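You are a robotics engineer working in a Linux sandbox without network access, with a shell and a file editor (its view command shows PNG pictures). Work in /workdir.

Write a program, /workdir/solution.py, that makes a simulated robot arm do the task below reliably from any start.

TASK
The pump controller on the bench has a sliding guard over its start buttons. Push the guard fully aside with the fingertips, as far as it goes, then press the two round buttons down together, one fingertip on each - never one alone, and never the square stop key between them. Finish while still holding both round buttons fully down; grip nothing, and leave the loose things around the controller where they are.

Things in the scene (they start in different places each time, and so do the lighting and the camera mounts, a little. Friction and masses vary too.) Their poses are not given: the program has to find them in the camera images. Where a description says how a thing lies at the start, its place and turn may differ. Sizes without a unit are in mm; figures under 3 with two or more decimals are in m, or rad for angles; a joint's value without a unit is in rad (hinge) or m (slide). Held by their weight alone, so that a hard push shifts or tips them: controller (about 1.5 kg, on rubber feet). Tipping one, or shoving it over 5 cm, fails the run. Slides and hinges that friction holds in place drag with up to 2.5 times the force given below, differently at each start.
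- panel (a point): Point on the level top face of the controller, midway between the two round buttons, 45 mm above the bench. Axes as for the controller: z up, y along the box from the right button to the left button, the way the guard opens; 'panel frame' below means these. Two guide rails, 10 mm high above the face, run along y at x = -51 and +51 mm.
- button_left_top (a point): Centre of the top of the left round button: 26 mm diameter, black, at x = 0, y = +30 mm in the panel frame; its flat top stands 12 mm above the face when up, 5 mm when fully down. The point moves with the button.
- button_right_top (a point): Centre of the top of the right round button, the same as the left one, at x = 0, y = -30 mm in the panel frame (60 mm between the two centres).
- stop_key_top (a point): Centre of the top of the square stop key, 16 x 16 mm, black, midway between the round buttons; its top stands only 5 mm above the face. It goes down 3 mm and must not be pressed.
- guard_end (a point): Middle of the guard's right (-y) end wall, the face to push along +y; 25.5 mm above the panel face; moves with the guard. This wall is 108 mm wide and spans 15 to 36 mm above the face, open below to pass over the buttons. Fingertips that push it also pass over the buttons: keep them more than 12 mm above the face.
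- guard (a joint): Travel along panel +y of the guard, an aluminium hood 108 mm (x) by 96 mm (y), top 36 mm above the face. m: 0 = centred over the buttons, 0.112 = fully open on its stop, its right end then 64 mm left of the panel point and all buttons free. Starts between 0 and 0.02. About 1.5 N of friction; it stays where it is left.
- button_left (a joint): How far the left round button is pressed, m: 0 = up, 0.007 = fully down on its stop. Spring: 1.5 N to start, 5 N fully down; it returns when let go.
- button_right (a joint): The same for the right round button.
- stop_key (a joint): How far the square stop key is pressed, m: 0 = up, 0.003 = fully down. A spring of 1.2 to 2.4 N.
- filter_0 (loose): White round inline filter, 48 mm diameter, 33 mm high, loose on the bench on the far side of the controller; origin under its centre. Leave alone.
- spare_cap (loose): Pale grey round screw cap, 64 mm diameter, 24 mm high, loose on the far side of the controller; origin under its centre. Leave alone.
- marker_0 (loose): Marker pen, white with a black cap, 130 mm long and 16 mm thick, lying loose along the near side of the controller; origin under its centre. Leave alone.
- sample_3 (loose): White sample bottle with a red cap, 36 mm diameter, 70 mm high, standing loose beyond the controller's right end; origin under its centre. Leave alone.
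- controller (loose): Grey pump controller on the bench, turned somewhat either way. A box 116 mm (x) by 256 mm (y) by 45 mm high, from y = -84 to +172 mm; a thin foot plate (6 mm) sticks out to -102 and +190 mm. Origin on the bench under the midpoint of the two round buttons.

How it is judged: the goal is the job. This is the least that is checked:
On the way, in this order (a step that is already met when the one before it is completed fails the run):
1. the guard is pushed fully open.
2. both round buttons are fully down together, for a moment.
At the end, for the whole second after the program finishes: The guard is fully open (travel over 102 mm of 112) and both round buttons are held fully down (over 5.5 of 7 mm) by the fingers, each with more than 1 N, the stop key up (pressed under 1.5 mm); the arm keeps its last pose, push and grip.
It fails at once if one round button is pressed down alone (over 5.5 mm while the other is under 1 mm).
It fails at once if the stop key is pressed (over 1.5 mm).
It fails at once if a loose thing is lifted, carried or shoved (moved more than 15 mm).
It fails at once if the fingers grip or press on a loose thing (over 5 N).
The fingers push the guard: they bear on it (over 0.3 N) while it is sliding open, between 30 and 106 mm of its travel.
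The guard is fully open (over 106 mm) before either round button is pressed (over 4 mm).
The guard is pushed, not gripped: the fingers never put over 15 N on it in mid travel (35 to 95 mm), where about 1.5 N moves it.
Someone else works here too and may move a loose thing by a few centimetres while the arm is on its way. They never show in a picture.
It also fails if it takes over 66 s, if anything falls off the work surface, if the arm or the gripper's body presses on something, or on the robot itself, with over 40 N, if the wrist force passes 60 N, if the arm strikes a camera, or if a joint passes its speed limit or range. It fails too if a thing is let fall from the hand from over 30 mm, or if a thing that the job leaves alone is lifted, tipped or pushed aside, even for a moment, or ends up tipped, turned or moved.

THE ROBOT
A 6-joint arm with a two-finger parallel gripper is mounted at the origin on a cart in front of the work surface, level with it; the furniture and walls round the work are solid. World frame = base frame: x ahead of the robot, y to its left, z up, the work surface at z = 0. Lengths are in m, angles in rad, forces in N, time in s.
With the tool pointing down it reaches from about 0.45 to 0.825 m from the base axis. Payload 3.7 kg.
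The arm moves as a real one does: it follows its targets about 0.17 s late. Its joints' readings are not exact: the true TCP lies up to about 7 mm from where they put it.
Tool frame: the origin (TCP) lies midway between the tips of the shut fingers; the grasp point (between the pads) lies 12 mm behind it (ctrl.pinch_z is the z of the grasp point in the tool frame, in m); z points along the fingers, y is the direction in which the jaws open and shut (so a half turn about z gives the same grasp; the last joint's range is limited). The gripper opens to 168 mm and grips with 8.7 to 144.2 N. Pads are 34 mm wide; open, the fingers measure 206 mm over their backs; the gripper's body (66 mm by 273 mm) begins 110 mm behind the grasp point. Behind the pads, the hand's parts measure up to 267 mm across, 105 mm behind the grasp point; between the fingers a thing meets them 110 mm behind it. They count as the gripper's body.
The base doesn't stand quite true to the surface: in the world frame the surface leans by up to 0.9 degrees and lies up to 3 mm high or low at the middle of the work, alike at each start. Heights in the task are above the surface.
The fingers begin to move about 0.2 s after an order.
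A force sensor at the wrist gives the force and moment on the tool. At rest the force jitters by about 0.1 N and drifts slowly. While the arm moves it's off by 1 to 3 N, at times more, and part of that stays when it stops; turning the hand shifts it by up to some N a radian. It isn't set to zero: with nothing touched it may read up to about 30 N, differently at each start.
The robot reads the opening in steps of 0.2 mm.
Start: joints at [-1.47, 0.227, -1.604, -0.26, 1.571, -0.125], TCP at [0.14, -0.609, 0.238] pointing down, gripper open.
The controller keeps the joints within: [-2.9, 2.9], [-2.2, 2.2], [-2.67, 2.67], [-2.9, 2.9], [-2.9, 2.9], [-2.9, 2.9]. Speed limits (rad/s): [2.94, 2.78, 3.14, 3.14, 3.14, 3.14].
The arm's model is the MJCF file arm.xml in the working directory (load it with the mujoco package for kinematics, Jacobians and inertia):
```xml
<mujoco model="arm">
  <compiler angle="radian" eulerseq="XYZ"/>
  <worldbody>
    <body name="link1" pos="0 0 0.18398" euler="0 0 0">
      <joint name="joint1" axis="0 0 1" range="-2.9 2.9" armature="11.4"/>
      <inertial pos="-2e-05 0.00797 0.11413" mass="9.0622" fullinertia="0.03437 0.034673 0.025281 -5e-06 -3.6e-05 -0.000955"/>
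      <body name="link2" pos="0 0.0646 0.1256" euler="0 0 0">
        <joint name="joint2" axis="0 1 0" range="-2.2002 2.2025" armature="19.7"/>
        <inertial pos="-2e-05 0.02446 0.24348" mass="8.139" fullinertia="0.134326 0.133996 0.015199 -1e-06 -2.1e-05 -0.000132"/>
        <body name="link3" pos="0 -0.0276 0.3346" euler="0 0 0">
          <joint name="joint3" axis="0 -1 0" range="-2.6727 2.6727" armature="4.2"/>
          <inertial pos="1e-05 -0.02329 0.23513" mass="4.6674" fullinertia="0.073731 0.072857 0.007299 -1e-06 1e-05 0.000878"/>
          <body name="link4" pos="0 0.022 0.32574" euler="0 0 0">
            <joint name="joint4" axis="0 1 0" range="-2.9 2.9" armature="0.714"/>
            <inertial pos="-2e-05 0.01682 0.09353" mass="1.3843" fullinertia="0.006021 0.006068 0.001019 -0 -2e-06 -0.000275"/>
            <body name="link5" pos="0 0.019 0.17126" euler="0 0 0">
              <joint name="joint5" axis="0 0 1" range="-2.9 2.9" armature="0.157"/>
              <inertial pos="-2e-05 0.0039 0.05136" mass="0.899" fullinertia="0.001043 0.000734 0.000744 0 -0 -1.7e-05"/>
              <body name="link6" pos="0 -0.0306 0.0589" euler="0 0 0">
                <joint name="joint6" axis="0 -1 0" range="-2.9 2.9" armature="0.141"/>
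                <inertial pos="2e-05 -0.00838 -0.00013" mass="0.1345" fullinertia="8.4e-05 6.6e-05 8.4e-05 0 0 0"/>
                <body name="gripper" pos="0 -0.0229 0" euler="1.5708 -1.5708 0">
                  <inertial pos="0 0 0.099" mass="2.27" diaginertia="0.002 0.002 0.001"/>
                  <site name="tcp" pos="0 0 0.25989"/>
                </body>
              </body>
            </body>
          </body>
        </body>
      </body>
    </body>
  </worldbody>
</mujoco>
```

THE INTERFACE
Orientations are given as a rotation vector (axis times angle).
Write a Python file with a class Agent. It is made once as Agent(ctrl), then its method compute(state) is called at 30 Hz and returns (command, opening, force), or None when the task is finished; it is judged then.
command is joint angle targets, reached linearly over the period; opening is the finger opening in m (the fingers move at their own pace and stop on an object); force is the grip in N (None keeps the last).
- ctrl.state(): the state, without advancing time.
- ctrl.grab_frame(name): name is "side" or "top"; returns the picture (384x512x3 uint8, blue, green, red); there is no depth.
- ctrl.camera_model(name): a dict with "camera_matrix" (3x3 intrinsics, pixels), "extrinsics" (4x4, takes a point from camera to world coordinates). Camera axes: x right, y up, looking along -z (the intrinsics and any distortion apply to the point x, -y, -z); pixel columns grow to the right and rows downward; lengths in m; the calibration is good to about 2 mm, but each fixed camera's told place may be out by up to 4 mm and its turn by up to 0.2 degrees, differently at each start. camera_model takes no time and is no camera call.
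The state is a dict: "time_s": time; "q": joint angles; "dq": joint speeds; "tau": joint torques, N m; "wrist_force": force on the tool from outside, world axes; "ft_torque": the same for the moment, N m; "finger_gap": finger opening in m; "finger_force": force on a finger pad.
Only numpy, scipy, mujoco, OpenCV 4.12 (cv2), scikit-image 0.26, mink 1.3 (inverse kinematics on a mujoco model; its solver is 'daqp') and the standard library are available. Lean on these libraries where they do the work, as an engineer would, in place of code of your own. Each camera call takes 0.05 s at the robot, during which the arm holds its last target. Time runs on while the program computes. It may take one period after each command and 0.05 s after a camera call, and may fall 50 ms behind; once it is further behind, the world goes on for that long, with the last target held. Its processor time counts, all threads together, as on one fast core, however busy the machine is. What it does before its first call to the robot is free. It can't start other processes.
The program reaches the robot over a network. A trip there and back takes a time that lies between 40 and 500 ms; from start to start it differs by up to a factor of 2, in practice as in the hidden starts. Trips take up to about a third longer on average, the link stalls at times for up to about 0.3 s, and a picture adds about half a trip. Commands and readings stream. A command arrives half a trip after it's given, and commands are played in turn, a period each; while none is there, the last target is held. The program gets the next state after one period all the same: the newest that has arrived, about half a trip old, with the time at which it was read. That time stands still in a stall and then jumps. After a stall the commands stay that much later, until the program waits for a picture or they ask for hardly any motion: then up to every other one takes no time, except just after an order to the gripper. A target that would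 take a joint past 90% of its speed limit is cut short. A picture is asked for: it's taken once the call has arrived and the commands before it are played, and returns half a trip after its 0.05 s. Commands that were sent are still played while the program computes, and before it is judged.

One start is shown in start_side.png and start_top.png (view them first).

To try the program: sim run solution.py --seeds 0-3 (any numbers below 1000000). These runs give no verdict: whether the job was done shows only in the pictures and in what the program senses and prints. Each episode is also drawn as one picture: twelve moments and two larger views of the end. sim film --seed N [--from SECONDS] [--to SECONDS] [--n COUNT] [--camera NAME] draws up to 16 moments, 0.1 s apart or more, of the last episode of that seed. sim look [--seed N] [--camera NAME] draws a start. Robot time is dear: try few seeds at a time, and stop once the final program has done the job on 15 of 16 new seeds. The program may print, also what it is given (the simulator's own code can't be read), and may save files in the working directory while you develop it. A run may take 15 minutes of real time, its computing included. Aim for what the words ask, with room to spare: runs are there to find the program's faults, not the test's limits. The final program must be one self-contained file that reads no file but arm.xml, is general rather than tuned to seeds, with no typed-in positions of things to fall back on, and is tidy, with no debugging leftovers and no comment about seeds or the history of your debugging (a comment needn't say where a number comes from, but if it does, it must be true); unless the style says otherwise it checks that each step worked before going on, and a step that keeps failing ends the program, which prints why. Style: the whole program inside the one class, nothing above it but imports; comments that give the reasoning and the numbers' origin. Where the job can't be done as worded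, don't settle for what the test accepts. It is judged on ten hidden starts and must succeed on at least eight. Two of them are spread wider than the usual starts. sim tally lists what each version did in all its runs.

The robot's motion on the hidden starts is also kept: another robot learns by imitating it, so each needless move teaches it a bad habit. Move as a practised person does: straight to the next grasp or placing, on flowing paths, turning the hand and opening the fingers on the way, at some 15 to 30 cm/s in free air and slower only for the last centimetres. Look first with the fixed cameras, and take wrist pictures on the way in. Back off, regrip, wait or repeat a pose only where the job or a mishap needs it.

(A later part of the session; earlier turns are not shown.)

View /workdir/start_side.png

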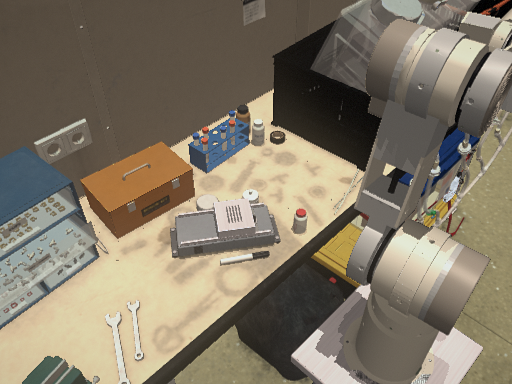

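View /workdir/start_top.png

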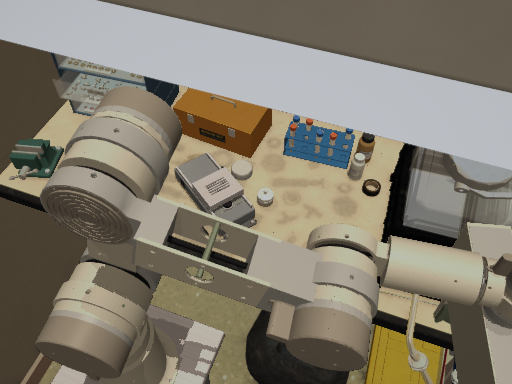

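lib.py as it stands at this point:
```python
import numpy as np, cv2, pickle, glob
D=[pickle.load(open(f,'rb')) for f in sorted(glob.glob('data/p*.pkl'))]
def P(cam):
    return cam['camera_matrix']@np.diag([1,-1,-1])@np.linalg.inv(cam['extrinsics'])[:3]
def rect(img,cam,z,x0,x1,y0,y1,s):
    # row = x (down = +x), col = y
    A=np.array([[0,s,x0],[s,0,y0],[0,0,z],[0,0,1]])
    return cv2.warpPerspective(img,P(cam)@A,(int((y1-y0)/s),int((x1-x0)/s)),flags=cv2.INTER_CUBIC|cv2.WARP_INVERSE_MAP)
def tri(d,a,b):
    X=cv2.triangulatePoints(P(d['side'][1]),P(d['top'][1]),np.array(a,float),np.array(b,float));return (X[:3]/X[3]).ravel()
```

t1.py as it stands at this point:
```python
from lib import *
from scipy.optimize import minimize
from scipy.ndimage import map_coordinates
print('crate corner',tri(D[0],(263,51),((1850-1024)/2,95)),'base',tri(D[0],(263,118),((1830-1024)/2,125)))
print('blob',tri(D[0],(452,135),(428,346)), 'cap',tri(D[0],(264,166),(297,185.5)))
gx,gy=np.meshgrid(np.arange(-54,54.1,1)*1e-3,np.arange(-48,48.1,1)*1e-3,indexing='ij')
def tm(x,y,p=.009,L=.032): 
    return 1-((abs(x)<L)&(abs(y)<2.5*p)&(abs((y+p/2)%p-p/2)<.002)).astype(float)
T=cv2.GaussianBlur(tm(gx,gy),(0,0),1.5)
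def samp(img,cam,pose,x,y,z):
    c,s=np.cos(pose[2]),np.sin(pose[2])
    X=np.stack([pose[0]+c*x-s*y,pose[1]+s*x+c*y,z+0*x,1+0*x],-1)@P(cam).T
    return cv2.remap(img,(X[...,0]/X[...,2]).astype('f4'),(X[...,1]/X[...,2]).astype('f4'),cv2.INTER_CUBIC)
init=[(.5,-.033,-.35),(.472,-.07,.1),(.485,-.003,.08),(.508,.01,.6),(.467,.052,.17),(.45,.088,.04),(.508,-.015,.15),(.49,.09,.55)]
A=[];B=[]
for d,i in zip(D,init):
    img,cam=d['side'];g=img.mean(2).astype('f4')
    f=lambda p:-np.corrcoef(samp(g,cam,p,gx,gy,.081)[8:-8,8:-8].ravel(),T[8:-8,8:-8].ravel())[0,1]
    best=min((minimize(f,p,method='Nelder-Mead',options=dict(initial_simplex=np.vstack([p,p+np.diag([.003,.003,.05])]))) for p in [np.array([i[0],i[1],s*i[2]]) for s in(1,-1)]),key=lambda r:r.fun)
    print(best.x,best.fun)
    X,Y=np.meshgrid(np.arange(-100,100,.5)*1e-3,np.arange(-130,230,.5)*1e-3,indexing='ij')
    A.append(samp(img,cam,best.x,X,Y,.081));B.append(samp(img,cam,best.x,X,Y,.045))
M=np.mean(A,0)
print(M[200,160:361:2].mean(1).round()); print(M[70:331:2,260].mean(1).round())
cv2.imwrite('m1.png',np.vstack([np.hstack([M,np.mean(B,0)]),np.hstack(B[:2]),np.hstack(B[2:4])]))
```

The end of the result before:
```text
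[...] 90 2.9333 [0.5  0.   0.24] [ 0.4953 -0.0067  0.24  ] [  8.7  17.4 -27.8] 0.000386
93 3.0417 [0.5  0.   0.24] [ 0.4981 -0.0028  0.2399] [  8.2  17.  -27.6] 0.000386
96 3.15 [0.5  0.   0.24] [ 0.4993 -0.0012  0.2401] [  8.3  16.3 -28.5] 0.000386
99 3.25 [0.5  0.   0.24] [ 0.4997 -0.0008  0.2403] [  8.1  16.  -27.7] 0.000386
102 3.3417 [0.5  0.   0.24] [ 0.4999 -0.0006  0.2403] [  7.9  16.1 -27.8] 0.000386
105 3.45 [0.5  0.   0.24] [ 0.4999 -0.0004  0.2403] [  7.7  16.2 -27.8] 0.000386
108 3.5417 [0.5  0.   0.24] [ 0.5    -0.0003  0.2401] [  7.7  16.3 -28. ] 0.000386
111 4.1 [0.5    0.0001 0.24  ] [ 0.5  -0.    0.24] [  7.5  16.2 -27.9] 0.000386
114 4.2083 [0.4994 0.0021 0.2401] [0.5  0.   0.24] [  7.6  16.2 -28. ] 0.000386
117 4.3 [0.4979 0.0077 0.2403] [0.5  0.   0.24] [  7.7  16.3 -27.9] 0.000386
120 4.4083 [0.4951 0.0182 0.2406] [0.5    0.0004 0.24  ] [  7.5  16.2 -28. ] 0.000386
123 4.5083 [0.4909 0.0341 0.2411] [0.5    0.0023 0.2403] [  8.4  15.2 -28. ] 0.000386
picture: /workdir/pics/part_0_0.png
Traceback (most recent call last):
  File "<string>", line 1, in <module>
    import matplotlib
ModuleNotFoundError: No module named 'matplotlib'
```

```bash
cd /workdir; python -c "
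from lib import *
log,pics=pickle.load(open('data/hand.pkl','rb'))
d=pics[1][0]; e=pics[0][0]
a=cv2.resize(e['side'][0][20:260,330:512],None,fx=4,fy=4,interpolation=cv2.INTER_CUBIC);a2=cv2.resize(d['side'][0][20:260,330:512],None,fx=4,fy=4,interpolation=cv2.INTER_CUBIC);b=cv2.resize(d['top'][0][144:384,330:512],None,fx=4,fy=4,interpolation=cv2.INTER_CUBIC)
cv2.imwrite('m1.png',np.hstack([a,a2,b]))
"
```

View /workdir/m1.png

View /workdir/pics/part_0_0.png

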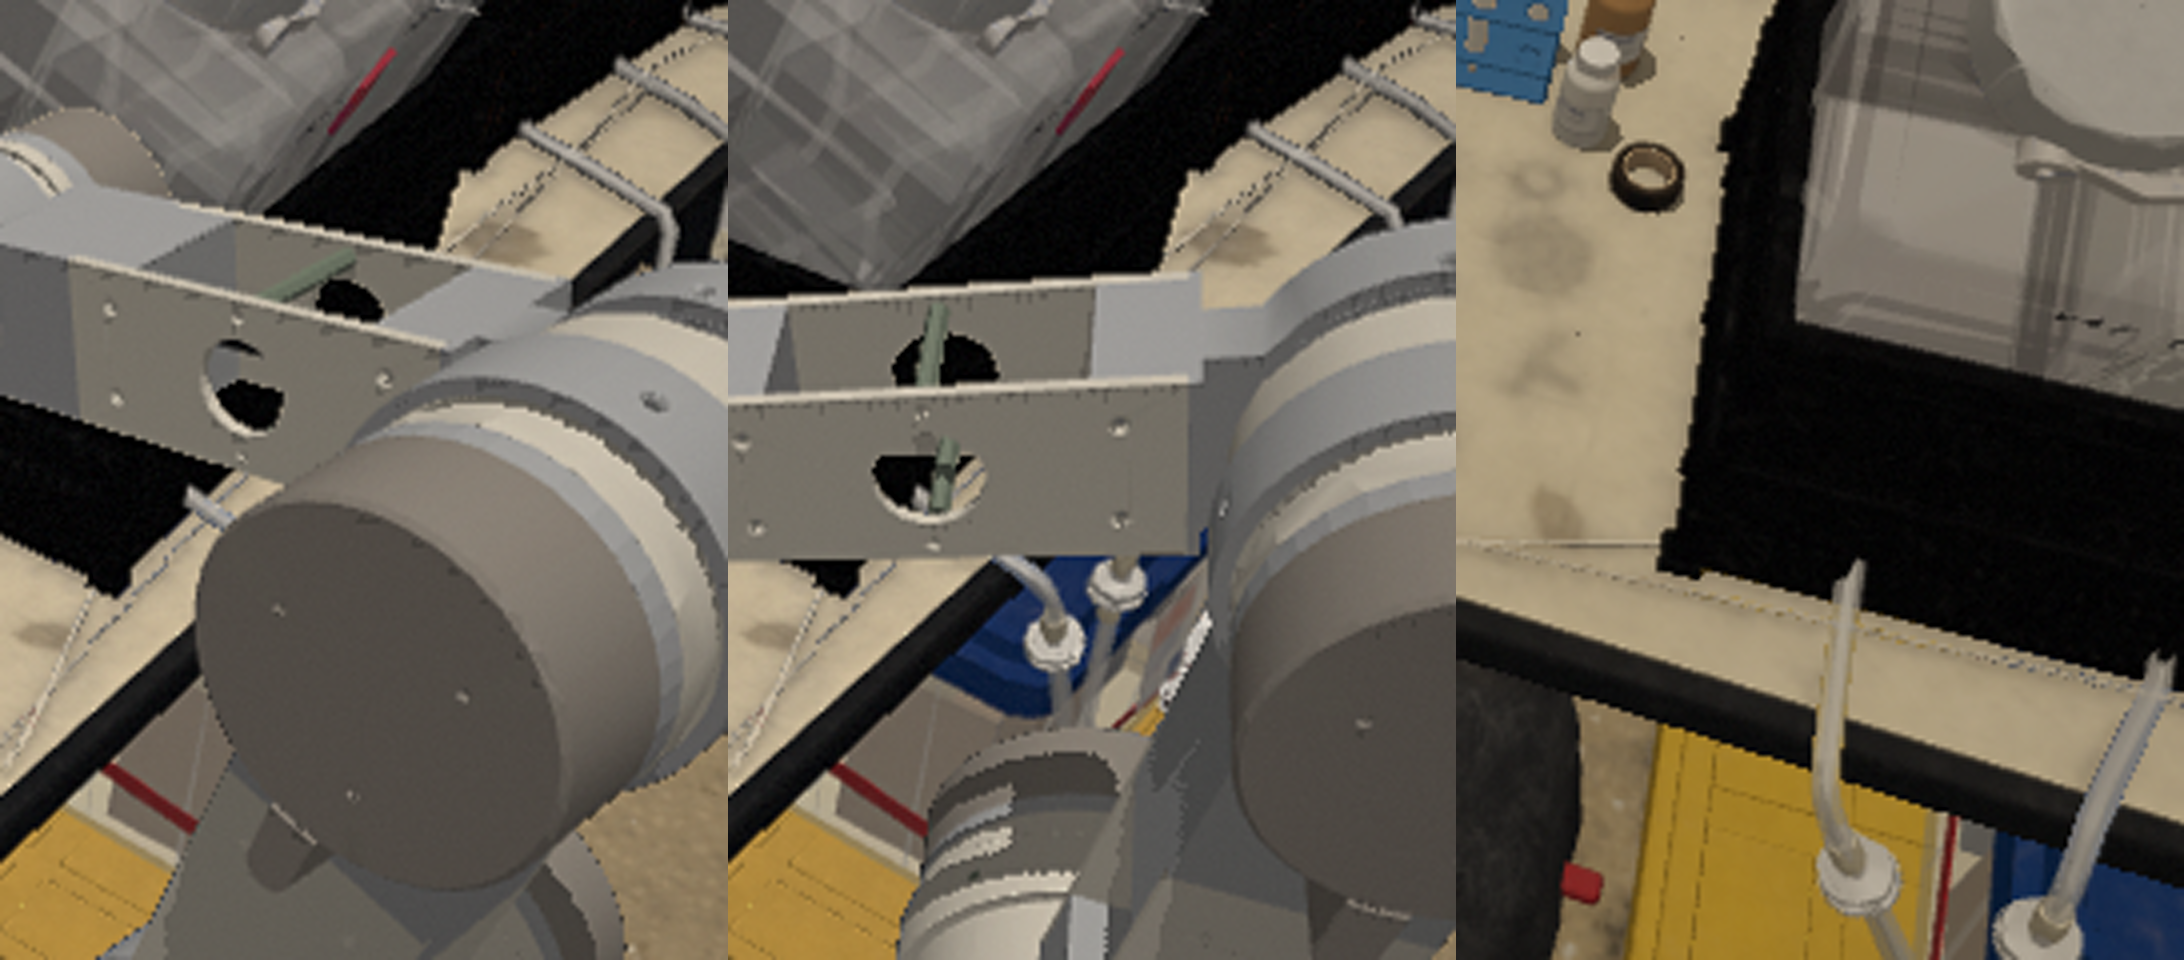

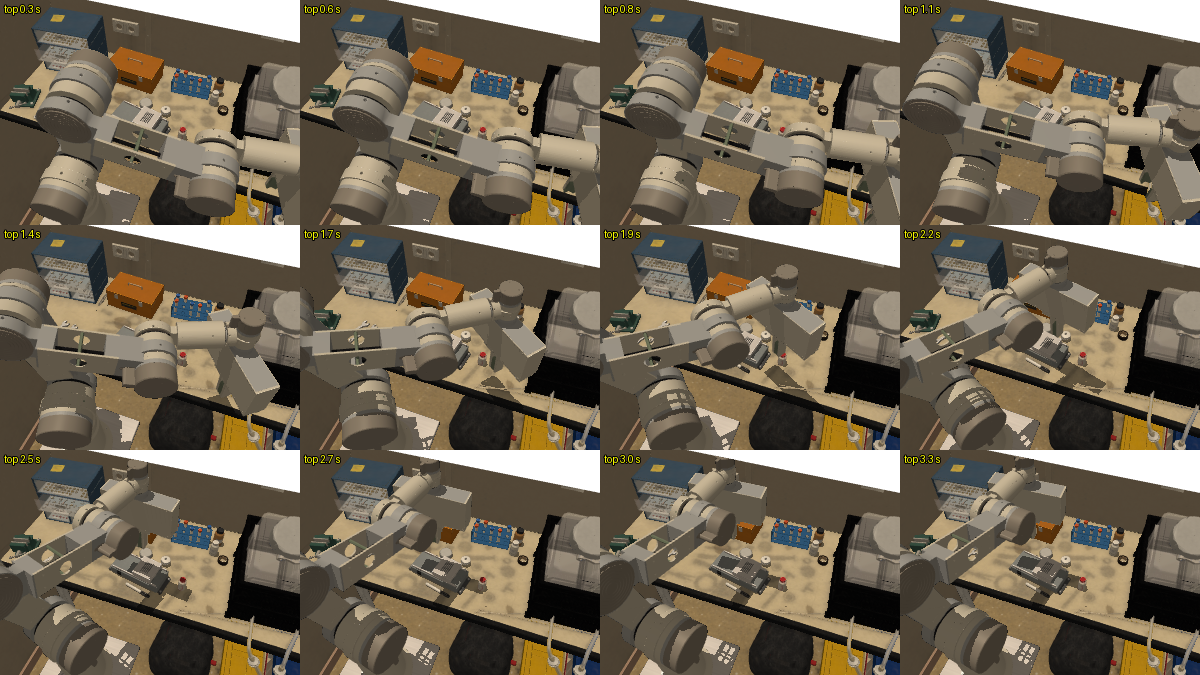

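```bash
cd /workdir; python -c "
from lib import *
log,pics=pickle.load(open('data/hand.pkl','rb'))
d=pics[1][0]
def t(a,b):
    a=(330+a[0]/4,20+a[1]/4);b=(330+(b[0]-1456)/4,144+b[1]/4)
    X=tri(d,a,b);print(X.round(3),[((lambda v:v[:2]/v[2])(P(d[n][1])@np.r_[X,1])-p).round(1) for n,p in(('side',a),('top',b))])
t((190,492),(1858,565));t((1055-728,645),(1858,875));t((1045-728,590),(1826,800));t((1117-728,587),(2040,945));t((110,590),(1665,570))
"
```

```text
[ 0.405 -0.571  0.034] [array([-1.9, -2.6]), array([-1.3,  4. ])]
[ 0.277 -0.623 -0.095] [array([-1.1, -1.3]), array([-0.8,  2.1])]
[ 0.281 -0.582 -0.012] [array([-0.7, -0.8]), array([-0.5,  1.3])]
[ 0.276 -0.734 -0.106] [array([-0.7, -0.8]), array([-0.5,  1.4])]
[ 0.398 -0.467 -0.008] [array([-0.3, -0.4]), array([-0.2,  0.6])]
```

```bash
cd /workdir; cat > vis.py <<'E'
import cv2, numpy as np
from scipy.optimize import minimize
class V:
    FACE=.045; LID=.081; OPEN_TRAVEL=.112
    def __init__(self):
        self.lid_templates=self.make_lid_templates()
        self.make_edge_model()
    @staticmethod
    def turn(yaw):
        c,s=np.cos(yaw),np.sin(yaw)
        return np.array([[c,-s,0],[s,c,0],[0,0,1]])
    @staticmethod
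    def detail(a):
        return cv2.GaussianBlur(a,(0,0),.8)-cv2.GaussianBlur(a,(0,0),4)
    def make_lid_templates(self):
        x,y=np.mgrid[-60:60.1:.5,-60:60.1:.5]
        slots=(abs(x)<31)&(abs(y)<20)&(abs((y+4)%8-4)<2)
        out={}
        for yaw in np.radians(np.arange(-72,73,4)):
            M=cv2.getRotationMatrix2D((120,120),np.degrees(yaw),1)
            im=cv2.warpAffine(-slots.astype('f4'),M,(241,241))
            out[yaw]=self.detail(cv2.GaussianBlur(im,(0,0),2)[::4,::4].copy())[10:-10,10:-10].copy()
        return out
    def make_edge_model(self):
        # along, across position, from, to, z, step to the darker side, on guard, sign known
        E=[]
        for y in (-16,-8,0,8,16):
            E+=[('x',y+d,-28,28,81,-d,1,1) for d in (-4,4)]
        E+=[('y',s*28,-17,17,81,-s*6,1,1) for s in()]
        E+=[('x',s*45.5,-50,50,81,s*5,1,1) for s in(-1,1)]
        E+=[('y',s*51.5,-44,44,81,s*5,1,1) for s in(-1,1)]
        E+=[('y',-51,75,155,55,7,0,1),('y',51,75,155,55,-5,0,1)]
        E+=[('y',-60.5,-80,168,0,5,0,1)]
        E+=[('x',169.5,-45,45,45,5,0,0),('x',192.5,-48,48,3,-5,0,1),('x',-86.5,-50,20,45,5,0,0),('x',-104.5,-50,0,6,5,0,1)]
        A=[];B=[]
        for ax,c,lo,hi,z,d,g,sg in E:
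            t=np.linspace(lo,hi,24);o=np.ones(24)
            for L,cc in((A,c),(B,c+d)):
                L.append(np.stack([t,cc*o,z*o] if ax=='x' else [cc*o,t,z*o],1))
        self.pairs=np.array([A,B])/1000
        self.on_guard=np.array([e[6] for e in E],bool);self.signed=np.array([e[7] for e in E],bool)
        self.weights=np.r_[np.full(10,.4),np.ones(len(E)-10)];self.weights/=self.weights.sum()
    def contrasts(self,img,P,pose):
        x,y,yaw,travel=pose
        p=self.pairs.copy();p[:,~self.on_guard,:,1]-=travel
        uv=(p.reshape(2,-1,3)@self.turn(yaw).T+[x,y,0])@P[:,:3].T+P[:,3]
        v=cv2.remap(img,(uv[...,:2]/uv[...,2:]).astype('f4'),None,cv2.INTER_LINEAR)
        c=np.tanh((v[0]-v[1])/.35).reshape(len(self.signed),-1).mean(1)
        return np.where(self.signed,c,abs(c))
    def locate(self,frame,cam,tr=(-.004,.03),centre=(.55,0),half=(.25,.36)):
        P=cam['camera_matrix']@np.diag([1,-1,-1])@np.linalg.inv(cam['extrinsics'])[:3]
        img=np.log(cv2.cvtColor(frame,cv2.COLOR_BGR2GRAY).astype('f4')+8)
        x0,y0=np.subtract(centre,half);s=.002
        H=P@np.array([[0,s,x0],[s,0,y0],[0,0,self.LID],[0,0,1]])
        plan=self.detail(cv2.warpPerspective(img,H,(int(2*half[1]/s),int(2*half[0]/s)),flags=cv2.INTER_CUBIC|cv2.WARP_INVERSE_MAP))
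        plan=np.tanh(plan/.2)
        C=[]
        for yaw,t in self.lid_templates.items():
            _,v,_,(c,r)=cv2.minMaxLoc(cv2.matchTemplate(plan,t,cv2.TM_CCOEFF_NORMED))
            C.append((v,x0+(r+20)*s,y0+(c+20)*s,yaw))
        C.sort(reverse=True)
        f=lambda p:-self.weights@self.contrasts(img,P,p)
        def scan(p): return min((np.r_[p[:3],t] for t in np.arange(*tr,.001)),key=f)
        cands=[np.r_[np.array(c[1:3])+self.turn(c[3])[:2,1]*d,c[3],.01] for c in C[:5] for d in(-.008,0,.008)]
        p=scan(min(cands,key=f))
        for _ in range(2):
            r=minimize(f,scan(p),method='Nelder-Mead',options=dict(initial_simplex=scan(p)+np.vstack([np.zeros(4),np.diag([.0015,.0015,.02,.0015])]),xatol=3e-4,fatol=2e-3));p=r.x
        self.dbg=(C[0][0],self.contrasts(img,P,p))
        return p,-r.fun
def draw(v,frame,cam,p):
    from lib import P
    R=v.turn(p[2]);Pm=P(cam)
    pr=lambda q:(lambda u:u[:2]/u[2])(Pm@np.r_[R@q+[p[0],p[1],0],1])
    c=pr(np.array([0,.04-p[3],.04]));x0,y0=int(c[0])-70,int(c[1])-55
    im=cv2.warpAffine(frame,np.array([[3,0,-3*x0],[0,3,-3*y0]],'f4'),(420,330),flags=cv2.INTER_CUBIC)
    for (hx,a,b,z,t,col) in[(.054,-.048,.048,.081,0,(0,0,255)),(.058,-.084,.172,.045,p[3],(0,255,0)),(.058,-.102,.19,.006,p[3],(255,0,0))]:
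        for q in[(-hx,a),(hx,a),(hx,b),(-hx,b)]:
            u=(pr(np.array([q[0],q[1]-t,z]))-[x0,y0])*3;cv2.circle(im,tuple(int(k) for k in u),2,col,-1)
    return im
if __name__=='__main__':
    from lib import *
    import time
    np.set_printoptions(precision=4,suppress=True,linewidth=220)
    v=V();o=[]
    log,pics=pickle.load(open('data/hand.pkl','rb'))
    L=[d['side'] for d in D]+[pics[i][0][n] for i in(0,1) for n in('side','top')]
    for fr,cam in L:
        t=time.process_time();p,s=v.locate(fr,cam);t=time.process_time()-t
        print(p,round(s,2),round(t,3),round(v.dbg[0],2),v.dbg[1][:10].mean().round(2),v.dbg[1][10:].round(1));o.append(draw(v,fr,cam,p))
    cv2.imwrite('m1.png',np.vstack([np.hstack(o[i:i+4]) for i in range(0,12,4)]))
E
python vis.py
```

View /workdir/m1.png

```text
[ 0.4995 -0.0347  0.3526  0.0131] 0.67 0.111 0.75 0.64 [ 0.7  0.9  0.9  0.4  0.9  1.   0.8  0.8  1.   0.6 -0.3]
[ 0.4741 -0.0623 -0.1967  0.0083] 0.64 0.105 0.86 0.65 [-0.   0.5  0.9  0.5  0.8  0.9  0.8  0.8  1.   0.4  0.4]
[ 0.4867 -0.0033 -0.1736 -0.0013] 0.78 0.113 0.86 0.86 [0.7 1.  1.  0.2 0.8 1.  0.9 0.9 1.  0.5 0.3]
[ 0.5036  0.008  -0.6286  0.006 ] 0.76 0.104 0.8 0.9 [0.9 0.7 0.8 0.  0.7 0.7 0.5 0.5 0.9 0.9 1. ]
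[ 0.4674  0.0518 -0.257   0.0088] 0.79 0.106 0.79 0.87 [0.6 1.  0.9 0.5 0.7 0.9 0.8 0.9 1.  0.5 0.6]
[ 0.4511  0.0876 -0.1448  0.01  ] 0.83 0.107 0.86 0.91 [0.7 1.  1.  0.4 0.8 1.  0.9 1.  1.  0.5 0.5]
[ 0.5081 -0.0141 -0.2369  0.012 ] 0.77 0.111 0.85 0.88 [0.7 1.  1.  0.5 0.8 1.  0.3 1.  1.  0.6 0.5]
[ 0.4921  0.0877 -0.5762  0.0038] 0.8 0.111 0.83 0.94 [0.8 0.8 1.  0.1 0.8 1.  1.  0.3 0.9 0.7 0.9]
[ 0.4753 -0.0625 -0.1861  0.009 ] 0.49 0.107 0.65 0.62 [-0.2  0.4  0.3 -0.3  0.8  0.9  0.6  0.8  1.   0.2  0.4]
[ 0.4855 -0.0755 -0.1764  0.0011] 0.56 0.113 0.73 0.8 [ 0.4  0.5  0.2 -0.2  0.7  0.8  0.6  0.3  0.1  0.7  0.9]
[ 0.474  -0.0622 -0.1972  0.0082] 0.64 0.103 0.84 0.65 [0.  0.5 0.9 0.5 0.8 0.9 0.8 0.8 1.  0.4 0.4]
[ 0.4837 -0.0752 -0.1926  0.0014] 0.73 0.107 0.86 0.84 [0.9 0.7 0.9 0.4 0.7 0.8 0.9 0.3 0.1 0.9 0.9]
```

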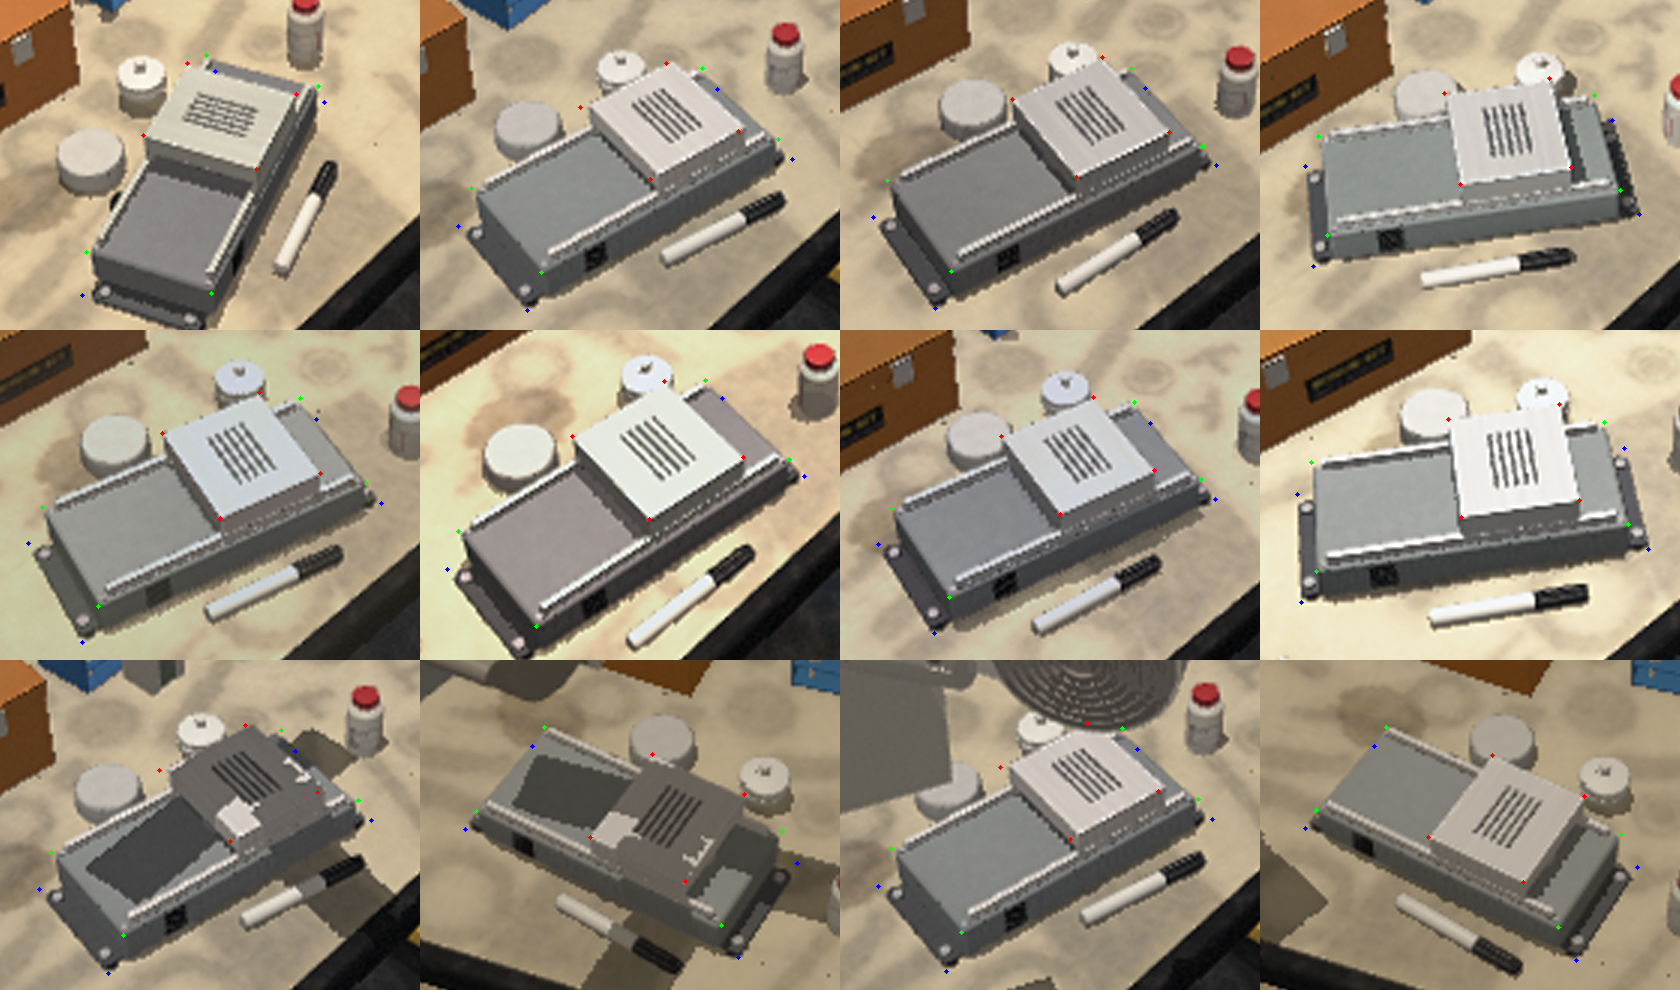

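```bash
cd /workdir; python - <<'E'
s=open('vis.py').read()
s=s.replace("""        cands=[np.r_[np.array(c[1:3])+self.turn(c[3])[:2,1]*d,c[3],.01] for c in C[:5] for d in(-.008,0,.008)]
        p=scan(min(cands,key=f))""","""        p=min((scan(np.array(c[1:])) for c in C[:3]),key=f)""")
open('vis.py','w').write(s)
E
python vis.py; cat > t2.py <<'E'
from lib import *
from vis import *
v=V();o=[[],[],[]]
for d in D:
    fr,cam=d['side'];p,s=v.locate(fr,cam)
    X,Y=np.meshgrid(np.arange(-100,100,.5)*1e-3,np.arange(-130,230,.5)*1e-3,indexing='ij')
    for k,z in enumerate((.006,.045,.055)):
        q=np.stack([X,Y-p[3],X*0+z],-1)@v.turn(p[2]).T+[p[0],p[1],0];u=q@P(cam)[:,:3].T+P(cam)[:,3]
        o[k].append(cv2.remap(fr,(u[...,:2]/u[...,2:]).astype('f4'),None,cv2.INTER_CUBIC))
M=[np.mean(a,0).astype('u1') for a in o]
for m,(a,b,h) in zip(M,[(-102,190,58),(-84,172,58),(-80,160,51)]):
    for y in np.linspace(a,b,15):
        for x in(-h,h):cv2.circle(m,(int((y+130)*2),int((x+100)*2)),1,(0,0,255),-1)
    for x in np.linspace(-h,h,7):
        for y in(a,b):cv2.circle(m,(int((y+130)*2),int((x+100)*2)),1,(0,0,255),-1)
cv2.imwrite('m2.png',np.vstack(M))
E
python t2.py
```

View /workdir/m2.png

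```text
[ 0.4995 -0.0347  0.3526  0.0131] 0.67 0.077 0.75 0.64 [ 0.7  0.9  0.9  0.4  0.9  1.   0.8  0.8  1.   0.6 -0.3]
[ 0.4724 -0.0702 -0.1966  0.    ] 0.77 0.072 0.86 0.84 [0.7 0.9 0.9 0.5 0.8 0.9 0.8 0.8 1.  0.5 0.4]
[ 0.4867 -0.0033 -0.1736 -0.0013] 0.78 0.076 0.86 0.86 [0.7 1.  1.  0.2 0.8 1.  0.9 0.9 1.  0.5 0.3]
[ 0.5036  0.008  -0.6286  0.006 ] 0.76 0.07 0.8 0.9 [0.9 0.7 0.8 0.  0.7 0.7 0.5 0.5 0.9 0.9 1. ]
[ 0.4674  0.0518 -0.257   0.0088] 0.79 0.071 0.79 0.87 [0.6 1.  0.9 0.5 0.7 0.9 0.8 0.9 1.  0.5 0.6]
[ 0.4511  0.0876 -0.1448  0.01  ] 0.83 0.073 0.86 0.91 [0.7 1.  1.  0.4 0.8 1.  0.9 1.  1.  0.5 0.5]
[ 0.5081 -0.0141 -0.2369  0.012 ] 0.77 0.072 0.85 0.88 [0.7 1.  1.  0.5 0.8 1.  0.3 1.  1.  0.6 0.5]
[ 0.4921  0.0877 -0.5762  0.0038] 0.8 0.072 0.83 0.94 [0.8 0.8 1.  0.1 0.8 1.  1.  0.3 0.9 0.7 0.9]
[ 0.473  -0.0704 -0.1918  0.0007] 0.56 0.103 0.65 0.8 [ 0.2  0.3  0.3 -0.4  0.8  0.9  0.6  0.8  1.   0.2  0.4]
[ 0.4855 -0.0755 -0.1764  0.0011] 0.56 0.112 0.73 0.8 [ 0.4  0.5  0.2 -0.2  0.7  0.8  0.6  0.3  0.1  0.7  0.9]
[ 0.4725 -0.0702 -0.196  -0.0001] 0.77 0.091 0.84 0.84 [0.7 0.9 0.9 0.5 0.8 0.9 0.8 0.8 1.  0.5 0.4]
[ 0.4837 -0.0752 -0.1926  0.0014] 0.73 0.134 0.86 0.84 [0.9 0.7 0.9 0.4 0.7 0.8 0.9 0.3 0.1 0.9 0.9]
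```

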